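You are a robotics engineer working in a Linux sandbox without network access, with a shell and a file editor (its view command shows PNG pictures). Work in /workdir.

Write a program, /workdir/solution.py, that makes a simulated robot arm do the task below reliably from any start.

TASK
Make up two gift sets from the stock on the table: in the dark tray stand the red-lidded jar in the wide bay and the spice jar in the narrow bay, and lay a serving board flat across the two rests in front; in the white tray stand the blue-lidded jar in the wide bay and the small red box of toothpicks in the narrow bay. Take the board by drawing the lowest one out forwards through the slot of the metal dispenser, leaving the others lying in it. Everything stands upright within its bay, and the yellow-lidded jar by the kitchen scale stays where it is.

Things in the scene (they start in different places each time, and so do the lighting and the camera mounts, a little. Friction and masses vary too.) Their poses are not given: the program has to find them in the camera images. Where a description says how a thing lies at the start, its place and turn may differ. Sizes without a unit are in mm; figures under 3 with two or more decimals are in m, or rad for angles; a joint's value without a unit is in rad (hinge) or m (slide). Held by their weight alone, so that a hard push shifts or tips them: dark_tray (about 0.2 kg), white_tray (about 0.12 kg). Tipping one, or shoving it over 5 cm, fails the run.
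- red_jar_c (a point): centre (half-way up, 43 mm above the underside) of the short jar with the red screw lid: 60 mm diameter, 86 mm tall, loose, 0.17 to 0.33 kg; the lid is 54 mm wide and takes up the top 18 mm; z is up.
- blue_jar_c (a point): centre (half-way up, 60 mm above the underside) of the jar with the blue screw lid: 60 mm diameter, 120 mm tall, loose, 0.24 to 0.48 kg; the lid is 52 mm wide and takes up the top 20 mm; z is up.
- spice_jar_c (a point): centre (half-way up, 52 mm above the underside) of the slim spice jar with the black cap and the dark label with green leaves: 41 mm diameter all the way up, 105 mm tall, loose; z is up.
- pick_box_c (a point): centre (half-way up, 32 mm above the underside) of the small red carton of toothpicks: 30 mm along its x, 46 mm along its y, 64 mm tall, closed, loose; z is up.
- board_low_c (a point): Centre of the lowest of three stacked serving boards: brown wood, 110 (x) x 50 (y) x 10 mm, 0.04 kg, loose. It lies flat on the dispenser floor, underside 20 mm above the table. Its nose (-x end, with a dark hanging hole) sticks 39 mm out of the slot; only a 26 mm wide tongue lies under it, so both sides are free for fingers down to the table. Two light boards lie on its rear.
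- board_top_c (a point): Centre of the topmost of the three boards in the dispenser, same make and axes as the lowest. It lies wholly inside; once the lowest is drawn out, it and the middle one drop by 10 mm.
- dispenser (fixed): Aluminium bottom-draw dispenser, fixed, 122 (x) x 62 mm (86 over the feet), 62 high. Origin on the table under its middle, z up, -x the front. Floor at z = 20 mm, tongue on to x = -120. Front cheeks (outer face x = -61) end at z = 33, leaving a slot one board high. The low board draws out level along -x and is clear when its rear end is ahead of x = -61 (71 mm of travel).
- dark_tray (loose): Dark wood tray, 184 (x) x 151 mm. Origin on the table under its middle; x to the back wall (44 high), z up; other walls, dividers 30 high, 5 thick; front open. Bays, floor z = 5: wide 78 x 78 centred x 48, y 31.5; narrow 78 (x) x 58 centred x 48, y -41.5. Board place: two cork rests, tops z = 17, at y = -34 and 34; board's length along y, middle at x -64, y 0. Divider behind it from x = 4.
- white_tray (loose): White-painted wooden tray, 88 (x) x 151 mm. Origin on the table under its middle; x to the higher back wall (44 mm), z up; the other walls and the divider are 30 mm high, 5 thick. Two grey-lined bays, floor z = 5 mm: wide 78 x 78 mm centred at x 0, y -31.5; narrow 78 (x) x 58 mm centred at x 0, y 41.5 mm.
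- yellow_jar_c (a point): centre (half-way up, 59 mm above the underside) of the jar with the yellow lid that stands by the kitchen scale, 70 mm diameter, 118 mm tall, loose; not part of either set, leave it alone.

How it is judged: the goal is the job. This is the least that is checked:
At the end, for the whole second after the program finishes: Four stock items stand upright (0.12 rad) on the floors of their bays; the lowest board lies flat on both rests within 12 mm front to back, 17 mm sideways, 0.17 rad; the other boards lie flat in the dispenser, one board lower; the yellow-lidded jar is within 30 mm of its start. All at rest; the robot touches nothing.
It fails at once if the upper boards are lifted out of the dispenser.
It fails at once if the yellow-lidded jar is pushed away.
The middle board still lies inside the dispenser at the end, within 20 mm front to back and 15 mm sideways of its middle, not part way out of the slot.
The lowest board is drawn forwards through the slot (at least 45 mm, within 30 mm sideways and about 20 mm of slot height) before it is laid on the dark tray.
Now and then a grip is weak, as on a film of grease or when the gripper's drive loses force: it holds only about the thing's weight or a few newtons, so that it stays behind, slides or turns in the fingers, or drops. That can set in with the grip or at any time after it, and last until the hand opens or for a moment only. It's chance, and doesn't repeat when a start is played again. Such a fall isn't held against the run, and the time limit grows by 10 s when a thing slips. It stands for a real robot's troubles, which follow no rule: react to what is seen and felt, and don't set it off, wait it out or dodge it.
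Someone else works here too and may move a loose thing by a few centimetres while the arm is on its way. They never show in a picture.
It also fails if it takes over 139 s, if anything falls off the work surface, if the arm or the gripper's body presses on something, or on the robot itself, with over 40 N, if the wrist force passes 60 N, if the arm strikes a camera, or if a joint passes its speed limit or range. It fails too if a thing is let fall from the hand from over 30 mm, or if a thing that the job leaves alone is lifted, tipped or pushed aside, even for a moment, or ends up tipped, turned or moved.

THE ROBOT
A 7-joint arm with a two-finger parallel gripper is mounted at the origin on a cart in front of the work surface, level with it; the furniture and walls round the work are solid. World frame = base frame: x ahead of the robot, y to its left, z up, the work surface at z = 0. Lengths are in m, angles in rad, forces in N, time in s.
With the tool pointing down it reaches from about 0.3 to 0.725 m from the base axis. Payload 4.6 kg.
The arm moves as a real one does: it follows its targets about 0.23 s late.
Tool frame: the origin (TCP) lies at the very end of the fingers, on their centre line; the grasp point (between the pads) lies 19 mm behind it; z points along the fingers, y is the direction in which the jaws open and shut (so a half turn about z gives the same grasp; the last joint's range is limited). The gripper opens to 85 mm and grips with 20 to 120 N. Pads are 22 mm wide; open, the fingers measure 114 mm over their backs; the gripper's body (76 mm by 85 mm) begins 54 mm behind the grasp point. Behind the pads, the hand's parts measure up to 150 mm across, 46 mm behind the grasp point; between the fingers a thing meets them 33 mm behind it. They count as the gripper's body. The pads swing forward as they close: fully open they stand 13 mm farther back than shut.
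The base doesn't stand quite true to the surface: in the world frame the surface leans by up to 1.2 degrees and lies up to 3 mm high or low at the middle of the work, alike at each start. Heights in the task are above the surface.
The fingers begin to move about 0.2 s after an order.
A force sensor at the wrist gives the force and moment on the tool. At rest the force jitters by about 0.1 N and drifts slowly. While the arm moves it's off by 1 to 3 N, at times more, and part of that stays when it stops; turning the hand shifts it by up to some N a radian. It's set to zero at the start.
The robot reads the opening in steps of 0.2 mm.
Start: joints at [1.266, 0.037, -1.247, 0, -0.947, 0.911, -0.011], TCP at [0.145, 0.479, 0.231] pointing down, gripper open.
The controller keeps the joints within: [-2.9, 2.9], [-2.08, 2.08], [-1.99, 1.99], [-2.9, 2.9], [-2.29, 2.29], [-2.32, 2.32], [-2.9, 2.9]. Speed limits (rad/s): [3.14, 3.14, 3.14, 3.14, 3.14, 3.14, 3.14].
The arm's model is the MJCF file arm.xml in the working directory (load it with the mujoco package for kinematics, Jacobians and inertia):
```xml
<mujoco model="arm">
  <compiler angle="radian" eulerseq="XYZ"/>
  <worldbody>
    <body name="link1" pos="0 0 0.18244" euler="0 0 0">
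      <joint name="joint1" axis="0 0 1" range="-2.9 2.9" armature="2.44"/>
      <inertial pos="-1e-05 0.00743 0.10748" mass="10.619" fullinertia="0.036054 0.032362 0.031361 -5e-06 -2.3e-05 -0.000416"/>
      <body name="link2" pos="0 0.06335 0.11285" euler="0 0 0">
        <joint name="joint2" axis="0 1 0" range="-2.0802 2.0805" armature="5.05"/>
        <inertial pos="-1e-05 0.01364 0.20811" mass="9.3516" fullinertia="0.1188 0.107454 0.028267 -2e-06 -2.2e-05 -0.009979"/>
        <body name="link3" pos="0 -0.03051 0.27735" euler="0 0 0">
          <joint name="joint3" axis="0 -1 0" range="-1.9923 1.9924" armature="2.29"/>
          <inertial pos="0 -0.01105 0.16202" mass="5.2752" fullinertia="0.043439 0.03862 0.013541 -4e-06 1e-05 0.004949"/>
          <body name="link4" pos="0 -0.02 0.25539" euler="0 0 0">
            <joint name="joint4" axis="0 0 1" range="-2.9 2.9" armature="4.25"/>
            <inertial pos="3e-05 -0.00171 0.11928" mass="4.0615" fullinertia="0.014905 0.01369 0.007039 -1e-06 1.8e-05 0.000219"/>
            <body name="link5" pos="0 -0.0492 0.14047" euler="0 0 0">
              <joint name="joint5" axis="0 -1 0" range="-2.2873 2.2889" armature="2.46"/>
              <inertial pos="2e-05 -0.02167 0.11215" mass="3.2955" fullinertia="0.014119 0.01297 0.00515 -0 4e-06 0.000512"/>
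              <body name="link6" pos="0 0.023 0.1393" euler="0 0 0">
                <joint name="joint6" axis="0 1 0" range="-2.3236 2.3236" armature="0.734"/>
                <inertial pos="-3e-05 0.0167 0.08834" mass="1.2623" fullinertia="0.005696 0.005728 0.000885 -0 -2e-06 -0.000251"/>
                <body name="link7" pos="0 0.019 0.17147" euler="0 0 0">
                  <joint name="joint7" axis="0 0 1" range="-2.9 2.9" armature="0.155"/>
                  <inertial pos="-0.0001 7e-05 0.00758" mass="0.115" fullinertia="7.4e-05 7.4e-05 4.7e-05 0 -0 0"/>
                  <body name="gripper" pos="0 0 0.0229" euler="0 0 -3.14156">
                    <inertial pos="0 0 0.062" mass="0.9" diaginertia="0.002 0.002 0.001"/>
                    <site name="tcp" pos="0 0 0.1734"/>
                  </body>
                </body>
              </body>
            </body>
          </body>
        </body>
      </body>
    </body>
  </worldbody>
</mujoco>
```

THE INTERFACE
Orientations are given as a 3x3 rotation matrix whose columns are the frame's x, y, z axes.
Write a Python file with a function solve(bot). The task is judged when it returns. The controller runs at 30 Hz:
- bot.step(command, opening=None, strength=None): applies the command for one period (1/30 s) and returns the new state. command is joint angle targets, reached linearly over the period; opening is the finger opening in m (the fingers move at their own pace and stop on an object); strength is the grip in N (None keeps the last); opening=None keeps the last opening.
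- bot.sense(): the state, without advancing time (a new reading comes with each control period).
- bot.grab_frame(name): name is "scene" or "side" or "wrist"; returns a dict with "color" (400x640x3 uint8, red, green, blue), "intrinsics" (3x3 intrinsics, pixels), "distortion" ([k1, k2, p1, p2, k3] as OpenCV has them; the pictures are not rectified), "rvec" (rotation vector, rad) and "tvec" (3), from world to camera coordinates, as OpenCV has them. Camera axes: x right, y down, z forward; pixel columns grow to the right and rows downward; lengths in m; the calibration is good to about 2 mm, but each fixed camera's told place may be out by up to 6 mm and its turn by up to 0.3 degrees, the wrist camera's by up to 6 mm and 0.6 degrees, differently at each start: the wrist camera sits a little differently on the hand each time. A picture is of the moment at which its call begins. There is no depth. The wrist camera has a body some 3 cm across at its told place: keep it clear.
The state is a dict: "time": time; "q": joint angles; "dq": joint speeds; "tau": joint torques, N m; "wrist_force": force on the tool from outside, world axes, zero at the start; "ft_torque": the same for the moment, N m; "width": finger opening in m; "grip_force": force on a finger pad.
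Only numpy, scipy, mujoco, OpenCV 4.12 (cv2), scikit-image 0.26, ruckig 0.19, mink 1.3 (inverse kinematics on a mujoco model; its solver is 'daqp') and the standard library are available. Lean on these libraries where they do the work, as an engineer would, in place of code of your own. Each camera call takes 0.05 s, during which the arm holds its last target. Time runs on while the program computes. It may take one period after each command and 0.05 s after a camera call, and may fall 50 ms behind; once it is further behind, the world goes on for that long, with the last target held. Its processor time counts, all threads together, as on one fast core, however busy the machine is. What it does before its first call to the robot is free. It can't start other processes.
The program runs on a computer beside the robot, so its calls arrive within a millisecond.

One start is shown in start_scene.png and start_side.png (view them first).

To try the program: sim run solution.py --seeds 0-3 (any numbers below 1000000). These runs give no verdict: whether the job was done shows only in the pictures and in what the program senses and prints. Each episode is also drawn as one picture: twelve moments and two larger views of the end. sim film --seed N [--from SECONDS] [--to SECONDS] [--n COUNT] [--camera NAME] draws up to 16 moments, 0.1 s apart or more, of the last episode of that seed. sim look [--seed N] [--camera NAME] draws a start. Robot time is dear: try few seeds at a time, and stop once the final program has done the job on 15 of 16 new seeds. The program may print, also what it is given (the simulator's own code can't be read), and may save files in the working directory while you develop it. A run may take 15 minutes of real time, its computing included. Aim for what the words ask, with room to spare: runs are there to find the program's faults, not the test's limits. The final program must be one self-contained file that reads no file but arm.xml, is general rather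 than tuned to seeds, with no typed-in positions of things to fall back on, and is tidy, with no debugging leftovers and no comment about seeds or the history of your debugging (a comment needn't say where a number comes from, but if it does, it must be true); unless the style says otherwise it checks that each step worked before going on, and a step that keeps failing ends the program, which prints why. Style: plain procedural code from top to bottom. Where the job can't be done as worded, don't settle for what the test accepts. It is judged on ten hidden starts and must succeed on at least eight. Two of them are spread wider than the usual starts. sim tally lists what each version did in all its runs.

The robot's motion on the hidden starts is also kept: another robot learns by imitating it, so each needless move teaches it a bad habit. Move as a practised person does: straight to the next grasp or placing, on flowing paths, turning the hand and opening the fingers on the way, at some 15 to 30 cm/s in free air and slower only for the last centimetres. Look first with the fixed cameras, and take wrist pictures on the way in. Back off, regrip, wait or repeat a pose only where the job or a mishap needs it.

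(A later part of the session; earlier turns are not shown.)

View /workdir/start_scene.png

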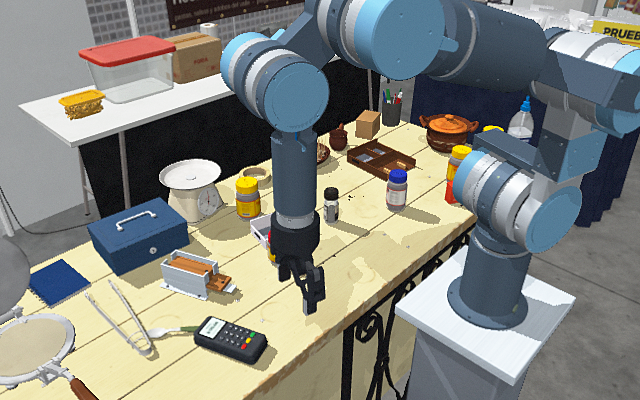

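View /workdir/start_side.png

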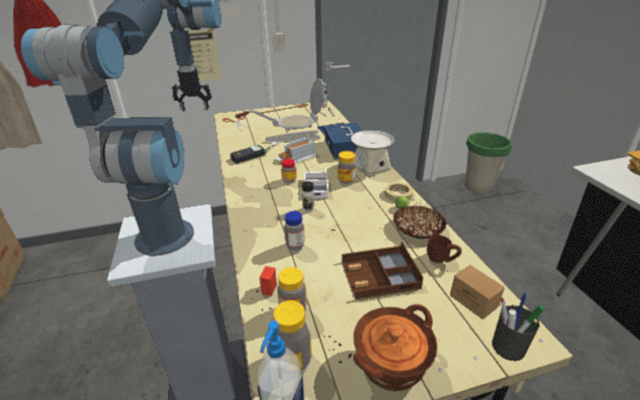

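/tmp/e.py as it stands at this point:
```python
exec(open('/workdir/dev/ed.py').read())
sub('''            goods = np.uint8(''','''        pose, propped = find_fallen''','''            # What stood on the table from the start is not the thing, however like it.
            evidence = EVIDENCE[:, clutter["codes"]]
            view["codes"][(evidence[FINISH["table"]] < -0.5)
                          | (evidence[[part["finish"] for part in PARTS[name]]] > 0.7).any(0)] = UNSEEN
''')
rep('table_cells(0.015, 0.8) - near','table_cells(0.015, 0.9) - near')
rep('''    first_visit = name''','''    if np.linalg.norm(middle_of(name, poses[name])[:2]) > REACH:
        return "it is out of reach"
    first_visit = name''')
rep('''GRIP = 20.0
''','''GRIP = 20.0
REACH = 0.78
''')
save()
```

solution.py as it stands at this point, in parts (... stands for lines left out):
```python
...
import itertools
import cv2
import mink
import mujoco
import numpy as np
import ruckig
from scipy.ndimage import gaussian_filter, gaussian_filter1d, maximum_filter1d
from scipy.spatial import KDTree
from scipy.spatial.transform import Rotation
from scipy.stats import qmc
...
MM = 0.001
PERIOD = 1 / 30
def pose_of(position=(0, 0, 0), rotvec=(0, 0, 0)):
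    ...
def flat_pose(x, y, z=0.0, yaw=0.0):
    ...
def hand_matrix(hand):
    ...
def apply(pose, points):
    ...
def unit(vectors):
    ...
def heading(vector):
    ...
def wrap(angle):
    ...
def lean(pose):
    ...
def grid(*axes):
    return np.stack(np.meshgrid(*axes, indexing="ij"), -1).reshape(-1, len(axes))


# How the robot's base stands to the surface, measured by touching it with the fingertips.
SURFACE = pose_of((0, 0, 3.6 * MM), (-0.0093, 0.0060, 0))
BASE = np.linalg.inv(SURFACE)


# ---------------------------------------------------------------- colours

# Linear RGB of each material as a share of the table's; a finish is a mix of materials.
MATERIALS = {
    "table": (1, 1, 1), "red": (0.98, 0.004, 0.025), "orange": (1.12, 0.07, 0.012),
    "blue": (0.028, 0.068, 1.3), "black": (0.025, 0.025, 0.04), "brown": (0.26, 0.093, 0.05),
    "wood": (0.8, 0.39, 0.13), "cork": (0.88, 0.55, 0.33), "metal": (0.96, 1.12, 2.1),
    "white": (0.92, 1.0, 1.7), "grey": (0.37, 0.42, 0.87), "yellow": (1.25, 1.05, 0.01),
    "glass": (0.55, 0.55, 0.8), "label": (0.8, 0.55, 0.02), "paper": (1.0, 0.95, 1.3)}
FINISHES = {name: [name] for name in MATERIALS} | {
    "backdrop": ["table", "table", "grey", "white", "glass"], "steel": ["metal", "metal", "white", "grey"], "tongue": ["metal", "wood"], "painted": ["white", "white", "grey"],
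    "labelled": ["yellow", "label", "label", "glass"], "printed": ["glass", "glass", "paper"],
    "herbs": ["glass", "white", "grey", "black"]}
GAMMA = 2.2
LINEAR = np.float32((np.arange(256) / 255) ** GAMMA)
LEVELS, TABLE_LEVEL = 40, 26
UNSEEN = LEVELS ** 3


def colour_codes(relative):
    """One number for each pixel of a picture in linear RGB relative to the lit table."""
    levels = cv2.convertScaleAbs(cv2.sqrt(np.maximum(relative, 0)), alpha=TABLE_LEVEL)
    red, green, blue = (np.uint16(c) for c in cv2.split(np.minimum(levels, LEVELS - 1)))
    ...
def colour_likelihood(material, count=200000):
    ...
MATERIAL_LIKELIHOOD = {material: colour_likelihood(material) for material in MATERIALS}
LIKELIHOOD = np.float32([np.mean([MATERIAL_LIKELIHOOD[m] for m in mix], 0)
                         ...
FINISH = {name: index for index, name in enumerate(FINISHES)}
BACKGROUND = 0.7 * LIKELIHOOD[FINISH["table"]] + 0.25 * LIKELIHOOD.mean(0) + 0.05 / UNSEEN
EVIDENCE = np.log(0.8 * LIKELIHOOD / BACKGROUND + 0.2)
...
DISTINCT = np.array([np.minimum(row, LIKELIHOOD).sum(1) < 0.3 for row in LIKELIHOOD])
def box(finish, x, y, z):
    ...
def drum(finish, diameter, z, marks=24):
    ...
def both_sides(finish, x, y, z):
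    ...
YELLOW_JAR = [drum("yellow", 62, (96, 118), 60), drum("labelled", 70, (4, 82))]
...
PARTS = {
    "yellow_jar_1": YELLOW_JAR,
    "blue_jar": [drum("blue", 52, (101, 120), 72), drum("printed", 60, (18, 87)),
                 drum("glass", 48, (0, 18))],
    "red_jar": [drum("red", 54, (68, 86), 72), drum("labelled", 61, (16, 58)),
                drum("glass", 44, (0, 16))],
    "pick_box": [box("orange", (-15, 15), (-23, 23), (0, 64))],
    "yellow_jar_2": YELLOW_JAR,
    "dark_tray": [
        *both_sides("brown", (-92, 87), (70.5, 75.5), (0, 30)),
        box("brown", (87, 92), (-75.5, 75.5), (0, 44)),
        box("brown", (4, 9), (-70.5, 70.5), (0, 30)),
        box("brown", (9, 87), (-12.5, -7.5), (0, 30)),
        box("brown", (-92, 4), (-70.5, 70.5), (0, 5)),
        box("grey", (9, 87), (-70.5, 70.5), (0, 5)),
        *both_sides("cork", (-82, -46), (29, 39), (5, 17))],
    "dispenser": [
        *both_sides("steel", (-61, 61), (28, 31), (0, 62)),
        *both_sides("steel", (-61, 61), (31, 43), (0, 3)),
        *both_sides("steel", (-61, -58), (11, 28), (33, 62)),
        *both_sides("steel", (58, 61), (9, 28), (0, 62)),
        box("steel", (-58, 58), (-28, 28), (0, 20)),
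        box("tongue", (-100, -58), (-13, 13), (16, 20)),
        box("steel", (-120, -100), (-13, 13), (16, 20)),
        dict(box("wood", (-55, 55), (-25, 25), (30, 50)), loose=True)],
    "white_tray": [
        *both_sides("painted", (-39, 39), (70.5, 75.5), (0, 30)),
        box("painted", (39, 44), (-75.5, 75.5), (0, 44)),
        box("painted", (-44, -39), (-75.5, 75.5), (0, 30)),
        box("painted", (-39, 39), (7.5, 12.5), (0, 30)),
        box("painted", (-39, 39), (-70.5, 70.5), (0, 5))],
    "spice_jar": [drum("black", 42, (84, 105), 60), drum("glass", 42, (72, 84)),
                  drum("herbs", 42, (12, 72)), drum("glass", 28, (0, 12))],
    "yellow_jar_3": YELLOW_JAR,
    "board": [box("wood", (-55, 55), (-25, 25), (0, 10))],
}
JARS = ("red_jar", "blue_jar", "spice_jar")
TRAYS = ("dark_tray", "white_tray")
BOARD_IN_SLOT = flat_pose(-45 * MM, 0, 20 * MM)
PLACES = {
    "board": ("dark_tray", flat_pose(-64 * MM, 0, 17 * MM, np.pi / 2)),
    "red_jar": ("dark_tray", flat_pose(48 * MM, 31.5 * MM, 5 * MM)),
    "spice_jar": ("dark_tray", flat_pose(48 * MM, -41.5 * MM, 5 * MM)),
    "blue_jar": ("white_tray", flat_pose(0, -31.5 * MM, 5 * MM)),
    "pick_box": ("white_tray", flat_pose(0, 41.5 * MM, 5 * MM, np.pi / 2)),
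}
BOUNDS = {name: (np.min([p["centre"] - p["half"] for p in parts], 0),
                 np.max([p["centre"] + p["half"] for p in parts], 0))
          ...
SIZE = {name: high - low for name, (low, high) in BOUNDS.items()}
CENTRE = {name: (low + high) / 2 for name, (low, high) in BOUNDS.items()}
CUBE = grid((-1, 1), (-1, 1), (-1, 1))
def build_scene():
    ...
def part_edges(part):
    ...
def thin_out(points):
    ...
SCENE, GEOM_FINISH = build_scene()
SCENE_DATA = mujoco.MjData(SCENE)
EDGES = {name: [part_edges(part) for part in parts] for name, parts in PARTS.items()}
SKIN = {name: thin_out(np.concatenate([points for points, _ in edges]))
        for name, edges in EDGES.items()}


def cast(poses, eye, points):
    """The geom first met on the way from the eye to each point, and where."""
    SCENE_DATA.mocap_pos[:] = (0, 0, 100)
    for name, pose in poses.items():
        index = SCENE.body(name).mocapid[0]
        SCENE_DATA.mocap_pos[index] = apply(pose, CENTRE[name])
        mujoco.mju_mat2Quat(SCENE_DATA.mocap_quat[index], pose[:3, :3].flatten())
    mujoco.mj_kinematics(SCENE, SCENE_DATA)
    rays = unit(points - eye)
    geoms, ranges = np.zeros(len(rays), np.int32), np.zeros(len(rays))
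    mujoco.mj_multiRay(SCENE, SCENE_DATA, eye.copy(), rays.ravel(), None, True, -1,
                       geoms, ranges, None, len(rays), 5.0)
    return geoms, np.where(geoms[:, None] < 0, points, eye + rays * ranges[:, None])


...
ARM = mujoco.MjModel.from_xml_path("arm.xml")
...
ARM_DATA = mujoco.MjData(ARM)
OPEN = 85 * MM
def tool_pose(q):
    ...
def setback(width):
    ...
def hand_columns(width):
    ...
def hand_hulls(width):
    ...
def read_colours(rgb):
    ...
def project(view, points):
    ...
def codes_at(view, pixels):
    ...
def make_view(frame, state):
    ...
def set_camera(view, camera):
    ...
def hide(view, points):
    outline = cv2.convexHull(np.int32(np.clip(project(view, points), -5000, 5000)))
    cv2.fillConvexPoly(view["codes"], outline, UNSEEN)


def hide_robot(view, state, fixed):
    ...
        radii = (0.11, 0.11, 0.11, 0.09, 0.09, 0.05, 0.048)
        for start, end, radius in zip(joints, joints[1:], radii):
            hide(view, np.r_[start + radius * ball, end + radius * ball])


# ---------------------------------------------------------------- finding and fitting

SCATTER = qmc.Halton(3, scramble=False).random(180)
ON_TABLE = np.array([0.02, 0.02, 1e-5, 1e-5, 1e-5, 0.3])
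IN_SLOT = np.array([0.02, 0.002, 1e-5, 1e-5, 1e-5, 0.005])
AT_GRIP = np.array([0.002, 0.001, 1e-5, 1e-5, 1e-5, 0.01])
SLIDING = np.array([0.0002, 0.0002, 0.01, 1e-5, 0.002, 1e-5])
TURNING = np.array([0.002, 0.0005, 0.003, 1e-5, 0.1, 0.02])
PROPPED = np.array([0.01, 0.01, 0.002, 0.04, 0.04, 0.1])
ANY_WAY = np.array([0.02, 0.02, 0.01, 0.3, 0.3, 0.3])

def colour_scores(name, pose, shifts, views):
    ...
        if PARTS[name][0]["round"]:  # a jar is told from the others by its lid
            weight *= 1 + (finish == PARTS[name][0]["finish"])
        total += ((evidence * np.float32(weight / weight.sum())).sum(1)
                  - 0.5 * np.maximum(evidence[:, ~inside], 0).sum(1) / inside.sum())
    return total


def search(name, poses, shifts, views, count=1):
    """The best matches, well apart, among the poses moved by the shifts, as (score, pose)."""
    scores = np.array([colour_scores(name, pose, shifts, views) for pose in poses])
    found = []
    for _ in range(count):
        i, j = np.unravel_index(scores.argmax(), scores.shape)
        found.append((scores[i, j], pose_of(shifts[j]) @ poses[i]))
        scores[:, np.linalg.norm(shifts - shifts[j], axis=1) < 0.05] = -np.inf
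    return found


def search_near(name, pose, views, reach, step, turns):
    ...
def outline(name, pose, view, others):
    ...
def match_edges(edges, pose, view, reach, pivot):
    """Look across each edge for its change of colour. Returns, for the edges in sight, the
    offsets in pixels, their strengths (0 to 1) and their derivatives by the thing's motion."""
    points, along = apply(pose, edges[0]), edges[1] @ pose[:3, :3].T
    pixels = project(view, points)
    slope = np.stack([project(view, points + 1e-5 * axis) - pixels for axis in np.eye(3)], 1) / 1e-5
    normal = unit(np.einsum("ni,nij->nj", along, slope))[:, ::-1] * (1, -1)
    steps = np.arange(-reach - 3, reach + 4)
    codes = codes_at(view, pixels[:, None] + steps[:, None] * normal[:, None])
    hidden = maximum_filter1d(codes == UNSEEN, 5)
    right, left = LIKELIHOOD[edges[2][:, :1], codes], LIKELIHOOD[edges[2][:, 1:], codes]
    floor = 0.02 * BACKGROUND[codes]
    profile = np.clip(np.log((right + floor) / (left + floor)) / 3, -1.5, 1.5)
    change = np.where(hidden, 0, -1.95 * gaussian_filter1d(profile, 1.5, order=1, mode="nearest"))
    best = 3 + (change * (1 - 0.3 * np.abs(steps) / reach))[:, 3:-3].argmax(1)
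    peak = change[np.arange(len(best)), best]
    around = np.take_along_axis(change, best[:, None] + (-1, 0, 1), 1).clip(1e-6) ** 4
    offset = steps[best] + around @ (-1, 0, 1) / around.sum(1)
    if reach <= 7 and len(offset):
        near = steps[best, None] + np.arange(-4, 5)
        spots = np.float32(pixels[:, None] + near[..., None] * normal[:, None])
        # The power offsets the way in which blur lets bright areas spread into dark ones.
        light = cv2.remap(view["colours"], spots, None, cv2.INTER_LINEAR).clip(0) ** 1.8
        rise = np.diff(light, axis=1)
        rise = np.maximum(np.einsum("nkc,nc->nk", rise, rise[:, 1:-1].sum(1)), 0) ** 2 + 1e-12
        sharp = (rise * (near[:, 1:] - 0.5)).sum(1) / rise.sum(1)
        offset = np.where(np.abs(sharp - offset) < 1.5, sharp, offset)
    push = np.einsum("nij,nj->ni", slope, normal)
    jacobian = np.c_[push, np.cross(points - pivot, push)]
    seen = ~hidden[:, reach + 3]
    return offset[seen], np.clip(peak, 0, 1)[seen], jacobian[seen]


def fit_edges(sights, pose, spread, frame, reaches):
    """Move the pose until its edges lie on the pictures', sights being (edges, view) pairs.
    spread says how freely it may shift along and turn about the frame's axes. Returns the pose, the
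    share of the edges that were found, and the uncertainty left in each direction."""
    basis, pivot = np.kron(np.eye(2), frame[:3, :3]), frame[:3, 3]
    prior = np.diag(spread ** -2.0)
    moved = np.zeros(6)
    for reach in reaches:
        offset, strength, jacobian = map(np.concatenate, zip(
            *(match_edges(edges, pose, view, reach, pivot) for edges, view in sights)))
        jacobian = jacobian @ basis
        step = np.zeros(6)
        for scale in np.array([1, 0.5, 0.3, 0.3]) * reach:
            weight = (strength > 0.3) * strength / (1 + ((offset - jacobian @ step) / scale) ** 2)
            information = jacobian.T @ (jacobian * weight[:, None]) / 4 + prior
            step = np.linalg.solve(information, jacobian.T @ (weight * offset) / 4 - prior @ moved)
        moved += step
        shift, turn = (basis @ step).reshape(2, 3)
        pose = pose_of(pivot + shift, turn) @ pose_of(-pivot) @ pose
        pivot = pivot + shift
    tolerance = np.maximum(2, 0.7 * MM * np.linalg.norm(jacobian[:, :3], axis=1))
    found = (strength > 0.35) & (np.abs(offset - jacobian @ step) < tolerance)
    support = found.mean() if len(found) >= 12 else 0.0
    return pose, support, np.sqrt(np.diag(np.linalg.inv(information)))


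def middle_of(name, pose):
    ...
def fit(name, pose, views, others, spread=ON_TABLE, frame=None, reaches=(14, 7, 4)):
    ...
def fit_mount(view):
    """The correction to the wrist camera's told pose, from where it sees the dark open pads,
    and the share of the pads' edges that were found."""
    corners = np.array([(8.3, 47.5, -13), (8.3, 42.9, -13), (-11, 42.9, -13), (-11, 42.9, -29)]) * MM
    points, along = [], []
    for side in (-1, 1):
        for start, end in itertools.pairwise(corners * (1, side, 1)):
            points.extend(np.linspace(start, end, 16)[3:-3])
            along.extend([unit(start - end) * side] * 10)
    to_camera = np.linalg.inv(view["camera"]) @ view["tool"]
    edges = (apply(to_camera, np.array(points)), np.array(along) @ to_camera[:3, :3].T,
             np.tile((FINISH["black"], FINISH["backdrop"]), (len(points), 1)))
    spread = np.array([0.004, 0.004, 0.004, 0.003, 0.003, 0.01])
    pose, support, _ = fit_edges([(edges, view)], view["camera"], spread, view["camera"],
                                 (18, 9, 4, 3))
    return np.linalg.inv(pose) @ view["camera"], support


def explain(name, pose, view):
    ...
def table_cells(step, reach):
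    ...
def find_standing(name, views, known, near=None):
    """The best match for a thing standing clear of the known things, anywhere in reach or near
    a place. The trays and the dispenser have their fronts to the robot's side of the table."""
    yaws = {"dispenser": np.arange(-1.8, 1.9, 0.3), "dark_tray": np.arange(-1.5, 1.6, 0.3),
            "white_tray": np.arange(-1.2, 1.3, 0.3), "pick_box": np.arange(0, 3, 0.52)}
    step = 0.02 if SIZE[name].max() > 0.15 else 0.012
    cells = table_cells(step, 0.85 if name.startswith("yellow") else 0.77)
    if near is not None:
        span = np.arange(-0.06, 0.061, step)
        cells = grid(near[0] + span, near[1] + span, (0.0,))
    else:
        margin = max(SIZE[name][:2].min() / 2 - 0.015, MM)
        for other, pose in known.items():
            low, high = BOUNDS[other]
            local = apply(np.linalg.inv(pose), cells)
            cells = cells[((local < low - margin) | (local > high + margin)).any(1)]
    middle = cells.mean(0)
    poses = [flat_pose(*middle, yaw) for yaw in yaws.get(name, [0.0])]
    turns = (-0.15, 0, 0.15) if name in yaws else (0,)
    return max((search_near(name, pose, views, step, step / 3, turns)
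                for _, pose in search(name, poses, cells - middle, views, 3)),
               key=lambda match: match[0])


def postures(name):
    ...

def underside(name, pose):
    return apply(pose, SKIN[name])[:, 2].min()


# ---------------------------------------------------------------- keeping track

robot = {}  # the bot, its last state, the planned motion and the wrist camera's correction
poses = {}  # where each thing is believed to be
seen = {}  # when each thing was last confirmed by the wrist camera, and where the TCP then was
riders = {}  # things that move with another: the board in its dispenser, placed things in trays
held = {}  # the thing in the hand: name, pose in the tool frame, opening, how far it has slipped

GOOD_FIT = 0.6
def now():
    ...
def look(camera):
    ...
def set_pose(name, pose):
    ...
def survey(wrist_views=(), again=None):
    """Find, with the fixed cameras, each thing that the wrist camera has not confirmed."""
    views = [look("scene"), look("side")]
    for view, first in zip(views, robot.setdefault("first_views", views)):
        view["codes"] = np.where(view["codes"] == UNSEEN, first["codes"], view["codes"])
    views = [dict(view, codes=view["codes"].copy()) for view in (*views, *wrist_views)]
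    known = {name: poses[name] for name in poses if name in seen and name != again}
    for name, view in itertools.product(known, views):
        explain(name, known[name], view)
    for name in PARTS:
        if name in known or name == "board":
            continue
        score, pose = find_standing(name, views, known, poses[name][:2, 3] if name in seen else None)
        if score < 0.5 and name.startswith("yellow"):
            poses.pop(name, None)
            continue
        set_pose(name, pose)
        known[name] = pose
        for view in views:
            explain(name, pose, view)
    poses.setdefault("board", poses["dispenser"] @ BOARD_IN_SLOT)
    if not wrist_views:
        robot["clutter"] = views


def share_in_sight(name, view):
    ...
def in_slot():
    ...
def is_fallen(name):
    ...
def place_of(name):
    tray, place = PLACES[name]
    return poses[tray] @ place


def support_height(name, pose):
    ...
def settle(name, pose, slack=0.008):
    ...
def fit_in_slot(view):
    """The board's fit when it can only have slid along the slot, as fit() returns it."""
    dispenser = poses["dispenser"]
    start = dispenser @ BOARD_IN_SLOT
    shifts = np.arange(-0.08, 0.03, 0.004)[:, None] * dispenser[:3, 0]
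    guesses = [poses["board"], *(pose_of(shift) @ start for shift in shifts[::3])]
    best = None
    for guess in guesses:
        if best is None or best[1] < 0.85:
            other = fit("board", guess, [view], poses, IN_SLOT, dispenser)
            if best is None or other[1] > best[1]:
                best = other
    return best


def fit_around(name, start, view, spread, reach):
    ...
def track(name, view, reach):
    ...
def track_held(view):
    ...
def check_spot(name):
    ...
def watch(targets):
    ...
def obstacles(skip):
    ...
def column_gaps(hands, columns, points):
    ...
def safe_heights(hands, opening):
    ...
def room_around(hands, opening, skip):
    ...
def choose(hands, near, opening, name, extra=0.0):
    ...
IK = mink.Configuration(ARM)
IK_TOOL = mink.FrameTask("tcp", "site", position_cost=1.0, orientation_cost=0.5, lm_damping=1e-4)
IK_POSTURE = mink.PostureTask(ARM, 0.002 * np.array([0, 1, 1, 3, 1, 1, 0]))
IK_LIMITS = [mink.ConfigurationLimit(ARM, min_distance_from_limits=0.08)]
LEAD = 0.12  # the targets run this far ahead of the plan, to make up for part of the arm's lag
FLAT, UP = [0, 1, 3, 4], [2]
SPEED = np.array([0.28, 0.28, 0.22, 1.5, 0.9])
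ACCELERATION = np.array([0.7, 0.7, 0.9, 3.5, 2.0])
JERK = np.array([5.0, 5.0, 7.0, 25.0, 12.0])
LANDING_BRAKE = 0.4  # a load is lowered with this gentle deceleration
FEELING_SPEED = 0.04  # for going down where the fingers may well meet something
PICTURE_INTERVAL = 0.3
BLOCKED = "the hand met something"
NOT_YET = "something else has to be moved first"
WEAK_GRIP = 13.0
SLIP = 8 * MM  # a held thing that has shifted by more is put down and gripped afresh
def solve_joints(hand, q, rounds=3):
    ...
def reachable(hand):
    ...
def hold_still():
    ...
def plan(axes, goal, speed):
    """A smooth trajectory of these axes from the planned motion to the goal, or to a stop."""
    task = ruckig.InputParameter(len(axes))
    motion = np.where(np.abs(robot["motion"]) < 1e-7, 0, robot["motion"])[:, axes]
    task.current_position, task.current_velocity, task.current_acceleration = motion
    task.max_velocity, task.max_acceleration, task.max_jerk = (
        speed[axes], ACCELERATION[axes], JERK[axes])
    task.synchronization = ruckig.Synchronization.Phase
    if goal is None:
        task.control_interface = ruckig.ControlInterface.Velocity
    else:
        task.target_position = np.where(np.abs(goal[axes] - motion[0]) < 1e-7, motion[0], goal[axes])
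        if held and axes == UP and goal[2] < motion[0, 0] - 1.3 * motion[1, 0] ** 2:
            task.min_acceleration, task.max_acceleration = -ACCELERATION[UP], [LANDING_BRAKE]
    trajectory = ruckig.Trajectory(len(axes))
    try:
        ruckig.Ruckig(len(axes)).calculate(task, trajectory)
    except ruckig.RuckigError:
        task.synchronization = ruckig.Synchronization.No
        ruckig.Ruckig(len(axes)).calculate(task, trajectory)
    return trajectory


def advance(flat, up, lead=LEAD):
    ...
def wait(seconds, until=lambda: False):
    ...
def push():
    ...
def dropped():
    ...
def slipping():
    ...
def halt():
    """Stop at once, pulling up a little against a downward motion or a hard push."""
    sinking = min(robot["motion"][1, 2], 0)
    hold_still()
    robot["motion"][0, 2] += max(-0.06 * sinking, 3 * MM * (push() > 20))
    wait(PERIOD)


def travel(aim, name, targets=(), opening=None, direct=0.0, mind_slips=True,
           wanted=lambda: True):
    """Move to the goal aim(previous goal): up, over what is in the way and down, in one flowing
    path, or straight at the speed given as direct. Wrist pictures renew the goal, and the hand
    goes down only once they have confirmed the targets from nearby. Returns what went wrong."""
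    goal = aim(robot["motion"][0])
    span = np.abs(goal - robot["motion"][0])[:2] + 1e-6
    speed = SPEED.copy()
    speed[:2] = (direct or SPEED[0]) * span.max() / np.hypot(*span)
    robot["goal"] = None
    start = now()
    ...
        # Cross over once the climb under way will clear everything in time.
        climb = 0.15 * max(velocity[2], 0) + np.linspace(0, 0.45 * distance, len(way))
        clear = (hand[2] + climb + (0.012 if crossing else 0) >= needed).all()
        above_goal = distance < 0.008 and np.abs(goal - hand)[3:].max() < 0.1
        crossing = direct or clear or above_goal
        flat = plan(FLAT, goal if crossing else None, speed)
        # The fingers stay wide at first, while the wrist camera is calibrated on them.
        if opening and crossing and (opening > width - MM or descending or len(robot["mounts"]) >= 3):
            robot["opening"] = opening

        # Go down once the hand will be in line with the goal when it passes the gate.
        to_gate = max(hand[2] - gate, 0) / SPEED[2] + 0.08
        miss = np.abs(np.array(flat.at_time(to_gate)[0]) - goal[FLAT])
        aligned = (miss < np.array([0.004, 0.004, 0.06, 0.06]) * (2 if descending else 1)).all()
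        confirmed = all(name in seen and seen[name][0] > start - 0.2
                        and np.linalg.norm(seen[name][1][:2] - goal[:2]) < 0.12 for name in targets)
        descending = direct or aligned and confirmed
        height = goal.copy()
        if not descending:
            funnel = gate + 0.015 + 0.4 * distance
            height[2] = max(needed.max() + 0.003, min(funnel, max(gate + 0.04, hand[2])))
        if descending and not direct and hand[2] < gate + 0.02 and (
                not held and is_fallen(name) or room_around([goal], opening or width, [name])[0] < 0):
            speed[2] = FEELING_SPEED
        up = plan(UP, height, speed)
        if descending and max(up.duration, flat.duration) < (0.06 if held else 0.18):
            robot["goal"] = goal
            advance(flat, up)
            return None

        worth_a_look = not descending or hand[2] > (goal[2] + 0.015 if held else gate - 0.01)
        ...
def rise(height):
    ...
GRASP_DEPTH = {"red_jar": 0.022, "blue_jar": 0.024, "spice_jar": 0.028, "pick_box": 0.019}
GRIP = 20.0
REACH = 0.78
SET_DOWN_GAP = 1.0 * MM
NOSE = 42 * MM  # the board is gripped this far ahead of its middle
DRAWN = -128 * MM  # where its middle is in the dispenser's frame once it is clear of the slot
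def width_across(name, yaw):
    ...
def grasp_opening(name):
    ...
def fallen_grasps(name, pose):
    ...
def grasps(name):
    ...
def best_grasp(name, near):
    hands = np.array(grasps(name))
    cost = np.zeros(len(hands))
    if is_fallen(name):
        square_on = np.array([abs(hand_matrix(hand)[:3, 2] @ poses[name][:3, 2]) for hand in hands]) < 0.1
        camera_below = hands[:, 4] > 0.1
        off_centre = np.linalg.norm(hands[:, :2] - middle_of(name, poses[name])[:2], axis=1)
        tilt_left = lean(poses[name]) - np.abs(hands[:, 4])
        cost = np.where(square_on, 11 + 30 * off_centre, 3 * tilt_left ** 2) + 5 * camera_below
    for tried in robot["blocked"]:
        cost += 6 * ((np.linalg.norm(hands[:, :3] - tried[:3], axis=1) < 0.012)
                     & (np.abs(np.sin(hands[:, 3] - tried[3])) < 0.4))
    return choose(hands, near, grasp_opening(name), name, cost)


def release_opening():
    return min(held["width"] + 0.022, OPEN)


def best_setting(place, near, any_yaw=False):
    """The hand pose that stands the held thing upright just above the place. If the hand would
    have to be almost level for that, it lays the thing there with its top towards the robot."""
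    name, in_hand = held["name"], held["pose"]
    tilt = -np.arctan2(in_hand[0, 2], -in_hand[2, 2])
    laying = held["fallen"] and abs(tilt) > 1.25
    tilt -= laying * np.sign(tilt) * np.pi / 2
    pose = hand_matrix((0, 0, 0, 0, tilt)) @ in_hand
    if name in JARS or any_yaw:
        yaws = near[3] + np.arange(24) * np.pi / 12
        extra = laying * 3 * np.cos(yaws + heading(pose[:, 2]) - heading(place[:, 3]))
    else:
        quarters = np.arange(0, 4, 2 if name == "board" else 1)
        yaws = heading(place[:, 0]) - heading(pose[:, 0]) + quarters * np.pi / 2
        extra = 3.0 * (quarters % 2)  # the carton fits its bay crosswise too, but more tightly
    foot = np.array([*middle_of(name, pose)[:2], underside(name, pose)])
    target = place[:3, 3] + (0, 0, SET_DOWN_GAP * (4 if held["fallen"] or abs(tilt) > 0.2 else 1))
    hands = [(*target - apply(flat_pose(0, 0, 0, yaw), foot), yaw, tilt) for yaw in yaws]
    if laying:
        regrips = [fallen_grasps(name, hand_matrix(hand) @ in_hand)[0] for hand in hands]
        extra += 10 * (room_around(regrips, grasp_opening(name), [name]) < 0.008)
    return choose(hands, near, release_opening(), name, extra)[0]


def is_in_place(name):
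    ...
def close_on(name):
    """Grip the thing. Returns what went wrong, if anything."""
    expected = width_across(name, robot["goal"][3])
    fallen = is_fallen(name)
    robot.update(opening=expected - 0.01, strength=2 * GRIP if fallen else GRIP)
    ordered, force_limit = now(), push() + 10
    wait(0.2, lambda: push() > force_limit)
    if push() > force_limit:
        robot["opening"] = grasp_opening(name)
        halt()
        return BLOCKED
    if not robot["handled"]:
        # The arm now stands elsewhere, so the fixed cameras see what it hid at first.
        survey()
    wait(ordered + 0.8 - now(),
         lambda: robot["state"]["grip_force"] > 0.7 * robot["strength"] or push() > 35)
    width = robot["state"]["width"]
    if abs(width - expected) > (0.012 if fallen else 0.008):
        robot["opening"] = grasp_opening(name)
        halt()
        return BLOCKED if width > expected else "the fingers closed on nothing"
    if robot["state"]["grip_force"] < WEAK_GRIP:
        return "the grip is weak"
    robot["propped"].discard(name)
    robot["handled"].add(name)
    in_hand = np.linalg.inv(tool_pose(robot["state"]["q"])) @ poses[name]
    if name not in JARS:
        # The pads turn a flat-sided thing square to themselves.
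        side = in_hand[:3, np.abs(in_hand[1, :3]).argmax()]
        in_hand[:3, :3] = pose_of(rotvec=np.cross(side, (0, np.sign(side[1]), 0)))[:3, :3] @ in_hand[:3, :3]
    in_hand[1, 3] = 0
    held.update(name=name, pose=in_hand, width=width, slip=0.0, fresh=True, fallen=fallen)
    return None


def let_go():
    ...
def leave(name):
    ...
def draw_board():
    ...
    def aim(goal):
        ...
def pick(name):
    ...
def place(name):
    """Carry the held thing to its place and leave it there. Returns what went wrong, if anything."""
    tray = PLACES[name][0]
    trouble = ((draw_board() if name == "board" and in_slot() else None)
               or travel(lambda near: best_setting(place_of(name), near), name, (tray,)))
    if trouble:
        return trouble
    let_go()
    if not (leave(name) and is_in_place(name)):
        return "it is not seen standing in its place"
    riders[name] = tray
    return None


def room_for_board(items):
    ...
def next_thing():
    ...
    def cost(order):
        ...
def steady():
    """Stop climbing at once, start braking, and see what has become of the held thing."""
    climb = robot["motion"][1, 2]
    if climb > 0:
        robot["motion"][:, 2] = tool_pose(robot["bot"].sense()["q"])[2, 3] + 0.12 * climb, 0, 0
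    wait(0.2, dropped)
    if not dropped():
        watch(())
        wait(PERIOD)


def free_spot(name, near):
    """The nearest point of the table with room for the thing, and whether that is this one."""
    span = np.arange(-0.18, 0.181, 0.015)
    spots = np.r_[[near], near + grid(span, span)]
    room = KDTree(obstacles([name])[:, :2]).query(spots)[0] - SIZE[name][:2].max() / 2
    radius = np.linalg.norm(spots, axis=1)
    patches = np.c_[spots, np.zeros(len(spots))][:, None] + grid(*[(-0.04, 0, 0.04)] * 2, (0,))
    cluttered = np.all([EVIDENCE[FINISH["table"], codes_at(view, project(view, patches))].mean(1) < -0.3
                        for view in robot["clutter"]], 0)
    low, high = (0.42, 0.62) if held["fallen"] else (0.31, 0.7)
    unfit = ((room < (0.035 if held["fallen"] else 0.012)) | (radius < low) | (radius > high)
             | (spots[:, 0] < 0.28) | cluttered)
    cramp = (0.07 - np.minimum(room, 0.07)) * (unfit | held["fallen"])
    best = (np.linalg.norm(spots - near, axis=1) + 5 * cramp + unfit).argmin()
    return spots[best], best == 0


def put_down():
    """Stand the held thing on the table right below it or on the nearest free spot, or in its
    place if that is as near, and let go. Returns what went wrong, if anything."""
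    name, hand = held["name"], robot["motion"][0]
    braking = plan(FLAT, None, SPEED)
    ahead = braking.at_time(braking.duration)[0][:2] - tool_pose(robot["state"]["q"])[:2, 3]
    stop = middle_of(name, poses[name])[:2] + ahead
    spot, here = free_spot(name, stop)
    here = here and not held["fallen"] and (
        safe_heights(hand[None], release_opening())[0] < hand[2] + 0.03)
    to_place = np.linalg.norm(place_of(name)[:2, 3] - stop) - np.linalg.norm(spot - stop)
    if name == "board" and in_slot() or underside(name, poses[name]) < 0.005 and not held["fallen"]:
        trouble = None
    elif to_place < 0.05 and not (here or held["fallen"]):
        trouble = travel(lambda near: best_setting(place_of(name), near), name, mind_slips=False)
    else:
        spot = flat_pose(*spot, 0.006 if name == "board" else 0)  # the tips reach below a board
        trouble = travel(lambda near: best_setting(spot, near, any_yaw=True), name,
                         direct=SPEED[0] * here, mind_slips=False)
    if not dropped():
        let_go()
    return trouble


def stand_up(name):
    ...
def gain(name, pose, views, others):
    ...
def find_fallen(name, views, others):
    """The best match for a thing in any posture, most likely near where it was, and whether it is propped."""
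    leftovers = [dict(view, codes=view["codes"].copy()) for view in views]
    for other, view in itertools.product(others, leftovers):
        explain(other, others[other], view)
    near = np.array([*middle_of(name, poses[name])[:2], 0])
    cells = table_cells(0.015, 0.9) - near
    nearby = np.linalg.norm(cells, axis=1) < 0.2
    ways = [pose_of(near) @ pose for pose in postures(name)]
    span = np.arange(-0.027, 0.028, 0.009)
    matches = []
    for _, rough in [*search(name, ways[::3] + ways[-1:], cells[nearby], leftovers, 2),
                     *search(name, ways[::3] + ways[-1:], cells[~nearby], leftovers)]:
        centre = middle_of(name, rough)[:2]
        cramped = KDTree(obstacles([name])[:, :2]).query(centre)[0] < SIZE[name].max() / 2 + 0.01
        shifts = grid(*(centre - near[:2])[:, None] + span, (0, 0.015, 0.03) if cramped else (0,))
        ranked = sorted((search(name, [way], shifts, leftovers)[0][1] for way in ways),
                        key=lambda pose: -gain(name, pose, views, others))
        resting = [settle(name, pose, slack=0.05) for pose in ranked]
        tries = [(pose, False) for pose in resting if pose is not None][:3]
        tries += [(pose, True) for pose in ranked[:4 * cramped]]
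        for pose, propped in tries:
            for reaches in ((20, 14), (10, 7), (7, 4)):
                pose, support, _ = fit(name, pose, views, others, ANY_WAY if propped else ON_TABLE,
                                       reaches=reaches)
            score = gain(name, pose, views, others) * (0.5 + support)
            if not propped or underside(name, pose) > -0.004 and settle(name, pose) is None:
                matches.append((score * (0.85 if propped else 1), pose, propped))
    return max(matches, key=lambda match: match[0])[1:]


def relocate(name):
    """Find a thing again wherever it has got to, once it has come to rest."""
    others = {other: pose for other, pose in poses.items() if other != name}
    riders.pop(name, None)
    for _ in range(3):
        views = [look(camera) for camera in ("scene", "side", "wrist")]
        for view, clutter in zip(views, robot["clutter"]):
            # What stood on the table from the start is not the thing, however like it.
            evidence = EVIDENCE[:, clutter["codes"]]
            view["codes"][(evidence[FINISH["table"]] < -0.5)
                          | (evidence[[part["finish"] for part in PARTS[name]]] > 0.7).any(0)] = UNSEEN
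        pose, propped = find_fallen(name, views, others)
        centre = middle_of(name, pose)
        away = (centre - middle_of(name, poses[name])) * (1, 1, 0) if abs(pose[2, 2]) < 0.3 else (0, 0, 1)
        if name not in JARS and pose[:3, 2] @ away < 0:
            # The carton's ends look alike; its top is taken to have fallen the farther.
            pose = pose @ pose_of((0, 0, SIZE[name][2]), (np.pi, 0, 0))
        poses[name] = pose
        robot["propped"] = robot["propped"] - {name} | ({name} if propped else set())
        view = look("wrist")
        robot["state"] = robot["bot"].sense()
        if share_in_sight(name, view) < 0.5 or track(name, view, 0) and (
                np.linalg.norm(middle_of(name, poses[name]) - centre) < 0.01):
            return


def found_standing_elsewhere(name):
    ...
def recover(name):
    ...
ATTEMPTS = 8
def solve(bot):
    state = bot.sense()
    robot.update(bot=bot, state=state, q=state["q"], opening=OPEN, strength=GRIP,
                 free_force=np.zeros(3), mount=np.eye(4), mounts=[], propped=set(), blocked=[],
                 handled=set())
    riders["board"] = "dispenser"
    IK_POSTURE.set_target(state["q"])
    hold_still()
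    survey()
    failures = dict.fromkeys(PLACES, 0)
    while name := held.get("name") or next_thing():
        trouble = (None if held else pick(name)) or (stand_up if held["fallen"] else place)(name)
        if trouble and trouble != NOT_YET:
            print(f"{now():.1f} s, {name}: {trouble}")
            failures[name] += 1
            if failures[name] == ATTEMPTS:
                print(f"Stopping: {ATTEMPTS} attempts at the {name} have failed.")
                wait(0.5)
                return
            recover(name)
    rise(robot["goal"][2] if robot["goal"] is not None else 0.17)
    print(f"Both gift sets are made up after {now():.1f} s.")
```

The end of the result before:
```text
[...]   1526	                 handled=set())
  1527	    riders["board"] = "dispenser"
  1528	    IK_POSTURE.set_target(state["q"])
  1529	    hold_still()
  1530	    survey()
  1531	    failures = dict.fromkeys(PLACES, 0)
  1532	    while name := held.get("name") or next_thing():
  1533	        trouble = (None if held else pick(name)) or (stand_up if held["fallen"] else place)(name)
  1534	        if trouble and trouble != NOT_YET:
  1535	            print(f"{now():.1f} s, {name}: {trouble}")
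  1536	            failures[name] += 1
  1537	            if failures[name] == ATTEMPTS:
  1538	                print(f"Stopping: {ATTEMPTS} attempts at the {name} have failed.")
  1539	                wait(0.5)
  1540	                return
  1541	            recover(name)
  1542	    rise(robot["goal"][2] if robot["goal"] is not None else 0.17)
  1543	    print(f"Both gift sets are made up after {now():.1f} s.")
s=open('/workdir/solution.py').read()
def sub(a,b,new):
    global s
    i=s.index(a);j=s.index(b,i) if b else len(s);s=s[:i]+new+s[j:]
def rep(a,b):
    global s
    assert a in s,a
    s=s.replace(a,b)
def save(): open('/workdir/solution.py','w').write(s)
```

```bash
cd /workdir && cat > dev/tidy.py <<'EOF'
exec(open('/workdir/dev/ed.py').read())
sub('    "backdrop": ["table"','GAMMA = 2.2','''    "backdrop": ["table", "table", "grey", "white", "glass"],
    "steel": ["metal", "metal", "white", "grey"],
    "tongue": ["metal", "wood"],
    "painted": ["white", "white", "grey"],
    "labelled": ["yellow", "label", "label", "glass"],
    "printed": ["glass", "glass", "paper"],
    "herbs": ["glass", "white", "grey", "black"]}
''')
rep('''    corners = np.array([(8.3, 47.5, -13), (8.3, 42.9, -13), (-11, 42.9, -13), (-11, 42.9, -29)]) * MM
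''','''    corners = np.array([(8.3, 47.5, -13), (8.3, 42.9, -13), (-11, 42.9, -13), (-11, 42.9, -29)])
''')
rep('itertools.pairwise(corners * (1, side, 1))','itertools.pairwise(corners * (1, side, 1) * MM)')
rep('''        score, pose = find_standing(name, views, known, poses[name][:2, 3] if name in seen else None)
''','''        near = poses[name][:2, 3] if name in seen else None
        score, pose = find_standing(name, views, known, near)
''')
rep('''        task.target_position = np.where(np.abs(goal[axes] - motion[0]) < 1e-7, motion[0], goal[axes])
''','''        arrived = np.abs(goal[axes] - motion[0]) < 1e-7
        task.target_position = np.where(arrived, motion[0], goal[axes])
''')
rep('''        if opening and crossing and (opening > width - MM or descending or len(robot["mounts"]) >= 3):
''','''        calibrated = len(robot["mounts"]) >= 3
        if opening and crossing and (opening > width - MM or descending or calibrated):
''')
rep('''        confirmed = all(name in seen and seen[name][0] > start - 0.2
                        and np.linalg.norm(seen[name][1][:2] - goal[:2]) < 0.12 for name in targets)
''','''        confirmed = all(
            target in seen and seen[target][0] > start - 0.2
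            and np.linalg.norm(seen[target][1][:2] - goal[:2]) < 0.12 for target in targets)
''')
rep('''        if descending and not direct and hand[2] < gate + 0.02 and (
                not held and is_fallen(name) or room_around([goal], opening or width, [name])[0] < 0):
            speed[2] = FEELING_SPEED
''','''        elif not direct and hand[2] < gate + 0.02:
            cramped = room_around([goal], opening or width, [name])[0] < 0
            if cramped or not held and is_fallen(name):
                speed[2] = FEELING_SPEED
''')
rep('''        square_on = np.array([abs(hand_matrix(hand)[:3, 2] @ poses[name][:3, 2]) for hand in hands]) < 0.1
''','''        fingers = np.array([hand_matrix(hand)[:3, 2] for hand in hands])
        square_on = np.abs(fingers @ poses[name][:3, 2]) < 0.1
''')
rep('''        in_hand[:3, :3] = pose_of(rotvec=np.cross(side, (0, np.sign(side[1]), 0)))[:3, :3] @ in_hand[:3, :3]
''','''        squaring = pose_of(rotvec=np.cross(side, (0, np.sign(side[1]), 0)))
        in_hand[:3, :3] = squaring[:3, :3] @ in_hand[:3, :3]
''')
rep('"""Carry the held thing to its place and leave it there. Returns what went wrong, if anything."""','"""Carry the held thing to its place and let go. Returns what went wrong, if anything."""')
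rep('''    cluttered = np.all([EVIDENCE[FINISH["table"], codes_at(view, project(view, patches))].mean(1) < -0.3
                        for view in robot["clutter"]], 0)
''','''    bare = [EVIDENCE[FINISH["table"], codes_at(view, project(view, patches))].mean(1)
            for view in robot["clutter"]]
    cluttered = np.max(bare, 0) < -0.3
''')
rep('''    """The best match for a thing in any posture, most likely near where it was, and whether it is propped."""''',
'''    """The best match for a thing in any posture, looked for mainly near where it was, and
    whether it is propped up on something."""''')
rep('''            view["codes"][(evidence[FINISH["table"]] < -0.5)
                          | (evidence[[part["finish"] for part in PARTS[name]]] > 0.7).any(0)] = UNSEEN
''','''            alike = (evidence[[part["finish"] for part in PARTS[name]]] > 0.7).any(0)
            view["codes"][alike | (evidence[FINISH["table"]] < -0.5)] = UNSEEN
''')
rep('''        away = (centre - middle_of(name, poses[name])) * (1, 1, 0) if abs(pose[2, 2]) < 0.3 else (0, 0, 1)
''','''        lying = abs(pose[2, 2]) < 0.3
        away = (centre - middle_of(name, poses[name])) * (1, 1, 0) if lying else (0, 0, 1)
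''')
rep('''    if not dropped():
        let_go()
    return trouble
''','''    height = underside(name, tool_pose(robot["state"]["q"]) @ held["pose"])
    if not dropped() and (not trouble or height < 0.025):
        let_go()
    return trouble
''')
rep('''    place if that is as near, and let go. Returns what went wrong, if anything."""''',
'''    place if that is as near, and let go once it is down. Returns what went wrong, if anything."""''')
rep('''    rise(robot["goal"][2] if robot["goal"] is not None else 0.17)
''','''    rise(safe_heights(robot["motion"][:1], robot["opening"])[0] + 0.04)
''')
rep("robot = {}  # the bot, its last state, the planned motion and the wrist camera's correction",
    "robot = {}  # the bot, its state and orders, the planned motion, and what it has learnt so far")
rep('''    """Move to the goal aim(previous goal): up, over what is in the way and down, in one flowing
    path, or straight at the speed given as direct. Wrist pictures renew the goal, and the hand
    goes down only once they have confirmed the targets from nearby. Returns what went wrong."""''',
'''    """Move to the goal aim(previous goal) for the named thing: up, over what is in the way and
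    down, in one flowing path, or straight at the speed given as direct. Wrist pictures renew the
    goal, and the hand goes down only once they have confirmed the targets from nearby. The move
    is broken off if it is no longer wanted. Returns what went wrong, if anything."""''')
rep('''def travel(aim, name, targets=(), opening=None, direct=0.0, mind_slips=True,
           wanted=lambda: True):''','''def travel(aim, name, targets=(), opening=None, direct=0.0, mind_slips=True, wanted=lambda: True):''')
rep('''    """Move the pose until its edges lie on the pictures', sights being (edges, view) pairs.
    spread says how freely it may shift along and turn about the frame's axes. Returns the pose, the
    share of the edges that were found, and the uncertainty left in each direction."""''','''    """Move the pose until its edges lie on the pictures', sights being (edges, view) pairs. The
    spread says how freely it may shift along and turn about the frame's axes. Returns the pose,
    the share of the edges that were found, and the uncertainty left in each direction."""''')
rep('''def cast(poses, eye, points):''','''def cast(things, eye, points):''')
rep('''    for name, pose in poses.items():
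        index = SCENE.body''','''    for name, pose in things.items():
        index = SCENE.body''')
rep('''def search(name, poses, shifts, views, count=1):
    """The best matches, well apart, among the poses moved by the shifts, as (score, pose)."""
    scores = np.array([colour_scores(name, pose, shifts, views) for pose in poses])''','''def search(name, guesses, shifts, views, count=1):
    """The best matches, well apart, among the guesses moved by the shifts, as (score, pose)."""
    scores = np.array([colour_scores(name, pose, shifts, views) for pose in guesses])''')
rep('pose_of(shifts[j]) @ poses[i]','pose_of(shifts[j]) @ guesses[i]')
rep('    poses = [flat_pose(*middle, yaw)','    guesses = [flat_pose(*middle, yaw)')
rep('search(name, poses, cells - middle','search(name, guesses, cells - middle')
rep('''    seen = ~hidden[:, reach + 3]
    return offset[seen], np.clip(peak, 0, 1)[seen], jacobian[seen]''','''    shown = ~hidden[:, reach + 3]
    return offset[shown], np.clip(peak, 0, 1)[shown], jacobian[shown]''')
rep('''SCATTER = qmc.Halton(3, scramble=False).random(180)
''','''SCATTER = qmc.Halton(3, scramble=False).random(180)
# How freely a fit may shift a thing along three axes and turn it about them.
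''')
rep('''    tray, place = PLACES[name]
    return poses[tray] @ place''','''    tray, in_tray = PLACES[name]
    return poses[tray] @ in_tray''')
rep('def best_setting(place, near, any_yaw=False):','def best_setting(spot, near, any_yaw=False):')
rep('just above the place. If','just above the spot. If')
rep('heading(place[:, 3])','heading(spot[:, 3])')
rep('heading(place[:, 0])','heading(spot[:, 0])')
rep('target = place[:3, 3]','target = spot[:3, 3]')
rep('''    shifts = np.arange(-0.08, 0.03, 0.004)[:, None] * dispenser[:3, 0]
    guesses = [poses["board"], *(pose_of(shift) @ start for shift in shifts[::3])]''','''    shifts = np.arange(-0.08, 0.03, 0.012)[:, None] * dispenser[:3, 0]
    guesses = [poses["board"], *(pose_of(shift) @ start for shift in shifts)]''')
rep('''        trouble = (None if held else pick(name)) or (stand_up if held["fallen"] else place)(name)
''','''        trouble = None if held else pick(name)
        if not trouble:
            trouble = stand_up(name) if held["fallen"] else place(name)
''')
save()
EOF
python dev/tidy.py && awk 'length>100{print FILENAME": "FNR": "length}' solution.py; python -m pyflakes solution.py 2>&1 | head; python - <<'EOF'
import ast,re,collections
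s=open('/workdir/solution.py').read()
t=ast.parse(s)
names=[]
for n in t.body:
    if isinstance(n,ast.FunctionDef): names.append(n.name)
    elif isinstance(n,ast.Assign):
        for x in ast.walk(n.targets[0]):
            if isinstance(x,ast.Name): names.append(x.id)
    elif isinstance(n,(ast.Import,ast.ImportFrom)): names+= [a.asname or a.name for a in n.names]
for n in names:
    if len(re.findall(r'\b'+n+r'\b',s))<2: print('unused',n)
for f in t.body:
    if isinstance(f,ast.FunctionDef):
        st={x.id for x in ast.walk(f) if isinstance(x,ast.Name) and isinstance(x.ctx,ast.Store)}|{a.arg for a in f.args.args}
        ld={x.id for x in ast.walk(f) if isinstance(x,ast.Name) and isinstance(x.ctx,ast.Load)}
        if st-ld-{'_'}: print(f.name,'unused local',st-ld)
        if st&set(names): print(f.name,'shadows',st&set(names))
EOF
grep -n -i "seed\|debug\|todo" solution.py; grep -n "^python\|import" dev/rec.py | head
```

```text
hide shadows {'outline'}
match_edges shadows {'push', 'rise'}
1:import pickle,os,time,traceback
2:import numpy as np
36:        import cv2
```

```bash
cd /workdir && cat > dev/tidy2.py <<'EOF'
exec(open('/workdir/dev/ed.py').read())
rep('''    outline = cv2.convexHull(np.int32(np.clip(project(view, points), -5000, 5000)))
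    cv2.fillConvexPoly(view["codes"], outline, UNSEEN)''','''    hull = cv2.convexHull(np.int32(np.clip(project(view, points), -5000, 5000)))
    cv2.fillConvexPoly(view["codes"], hull, UNSEEN)''')
rep('''        rise = np.diff(light, axis=1)
        rise = np.maximum(np.einsum("nkc,nc->nk", rise, rise[:, 1:-1].sum(1)), 0) ** 2 + 1e-12
        sharp = (rise * (near[:, 1:] - 0.5)).sum(1) / rise.sum(1)''','''        jump = np.diff(light, axis=1)
        jump = np.maximum(np.einsum("nkc,nc->nk", jump, jump[:, 1:-1].sum(1)), 0) ** 2 + 1e-12
        sharp = (jump * (near[:, 1:] - 0.5)).sum(1) / jump.sum(1)''')
rep('''    push = np.einsum("nij,nj->ni", slope, normal)
    jacobian = np.c_[push, np.cross(points - pivot, push)]''','''    by_shift = np.einsum("nij,nj->ni", slope, normal)
    jacobian = np.c_[by_shift, np.cross(points - pivot, by_shift)]''')
save()
EOF
python dev/tidy2.py; cat dev/sab.py; echo "dict(board=('table',0),red_jar=('table',.75),blue_jar=('table',.65),spice_jar=('table',.6),pick_box=('table',.7))" > dev/sab_table.txt; sim run dev/rec.py --seeds 32-33
```

```text
exec(open('/workdir/dev/rec.py').read())
CFG=eval(open('/workdir/dev/sab.txt').read())   # name: (where, tilt)
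_place=G['place'];done=set();rng=np.random.default_rng(int(time.time()))
def sabotage(name):
    g=G;held=g['held'];robot=g['robot'];poses=g['poses']
    if name in done or name not in CFG:return _place(name)
    if name=='board' and g['in_slot']():
        t=g['draw_board']()
        if t:return t
    where,tilt=CFG[name]
    pts=g['obstacles']([name])[:,:2];c=g['grid'](np.arange(.36,.62,.01),np.arange(-.35,.35,.01))
    room=g['KDTree'](pts).query(c)[0];r=np.linalg.norm(c,axis=1)
    if where=='table':
        ok=(room>min(.075,room[(r>.4)&(r<.62)].max()-.005))&(r>.4)&(r<.62);spot=c[ok][rng.integers(ok.sum())];z=.004 if name!='board' else .015
    else:
        spot=g['place_of'](name)[:2,3]+rng.uniform(-.025,.025,2)-.015*poses[g['PLACES'][name][0]][:2,0];z=.033
    H=[]
    for k in range(30):
        yaw=g['heading'](spot)+rng.uniform(-1.5,1.5);tl=tilt*rng.choice([-1,1])
        P=g['hand_matrix']((0,0,0,yaw,tl))@held['pose'];m=g['middle_of'](name,P)
        H.append([*(spot-m[:2]),z-g['underside'](name,P),yaw,tl])
    goal=g['choose'](H,robot['motion'][0],.085,name,rng.uniform(0,3,30))[0]
    held['fresh']=False;tr=g['track_held'];g['track_held']=lambda v:None
    t=g['travel'](lambda n:goal,name,mind_slips=False)
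    g['track_held']=tr
    if t:return t
    done.add(name);g['wait'](.2)
    robot['opening']=g['OPEN'];held.clear();g['wait'](.8);g['rise'](goal[2]+.08)
    poses[name]=g['flat_pose'](*spot,.06);print('toppled',name,spot.round(3),round(g['now'](),1))
    return 'sabotage'
G['place']=sabotage
seed 32: ran (28.64 s, 0.59 s of it while the program computed)
  peaks (forces smoothed over 0.04 s; joint_speed as a share of its limit): {'wrist_N': 18.65, 'joint_speed': 0.4}
  printed:
    Both gift sets are made up after 27.3 s.
    key 2420
seed 33: ran (33.85 s, 0.67 s of it while the program computed)
  peaks (forces smoothed over 0.04 s; joint_speed as a share of its limit): {'wrist_N': 20.79, 'joint_speed': 0.34}; upsets: ['red_jar was moved 18 mm at 9.8 s']
  printed:
    2.8 s, board: the grip is failing
    4.1 s, board: the grip is failing
    22.7 s, pick_box: the grip is failing
    Both gift sets are made up after 32.5 s.
    key 3311
seed 32 drawn, picture: /workdir/pics/film_82_32.png
seed 33 drawn, picture: /workdir/pics/film_82_33.png
2 run
```

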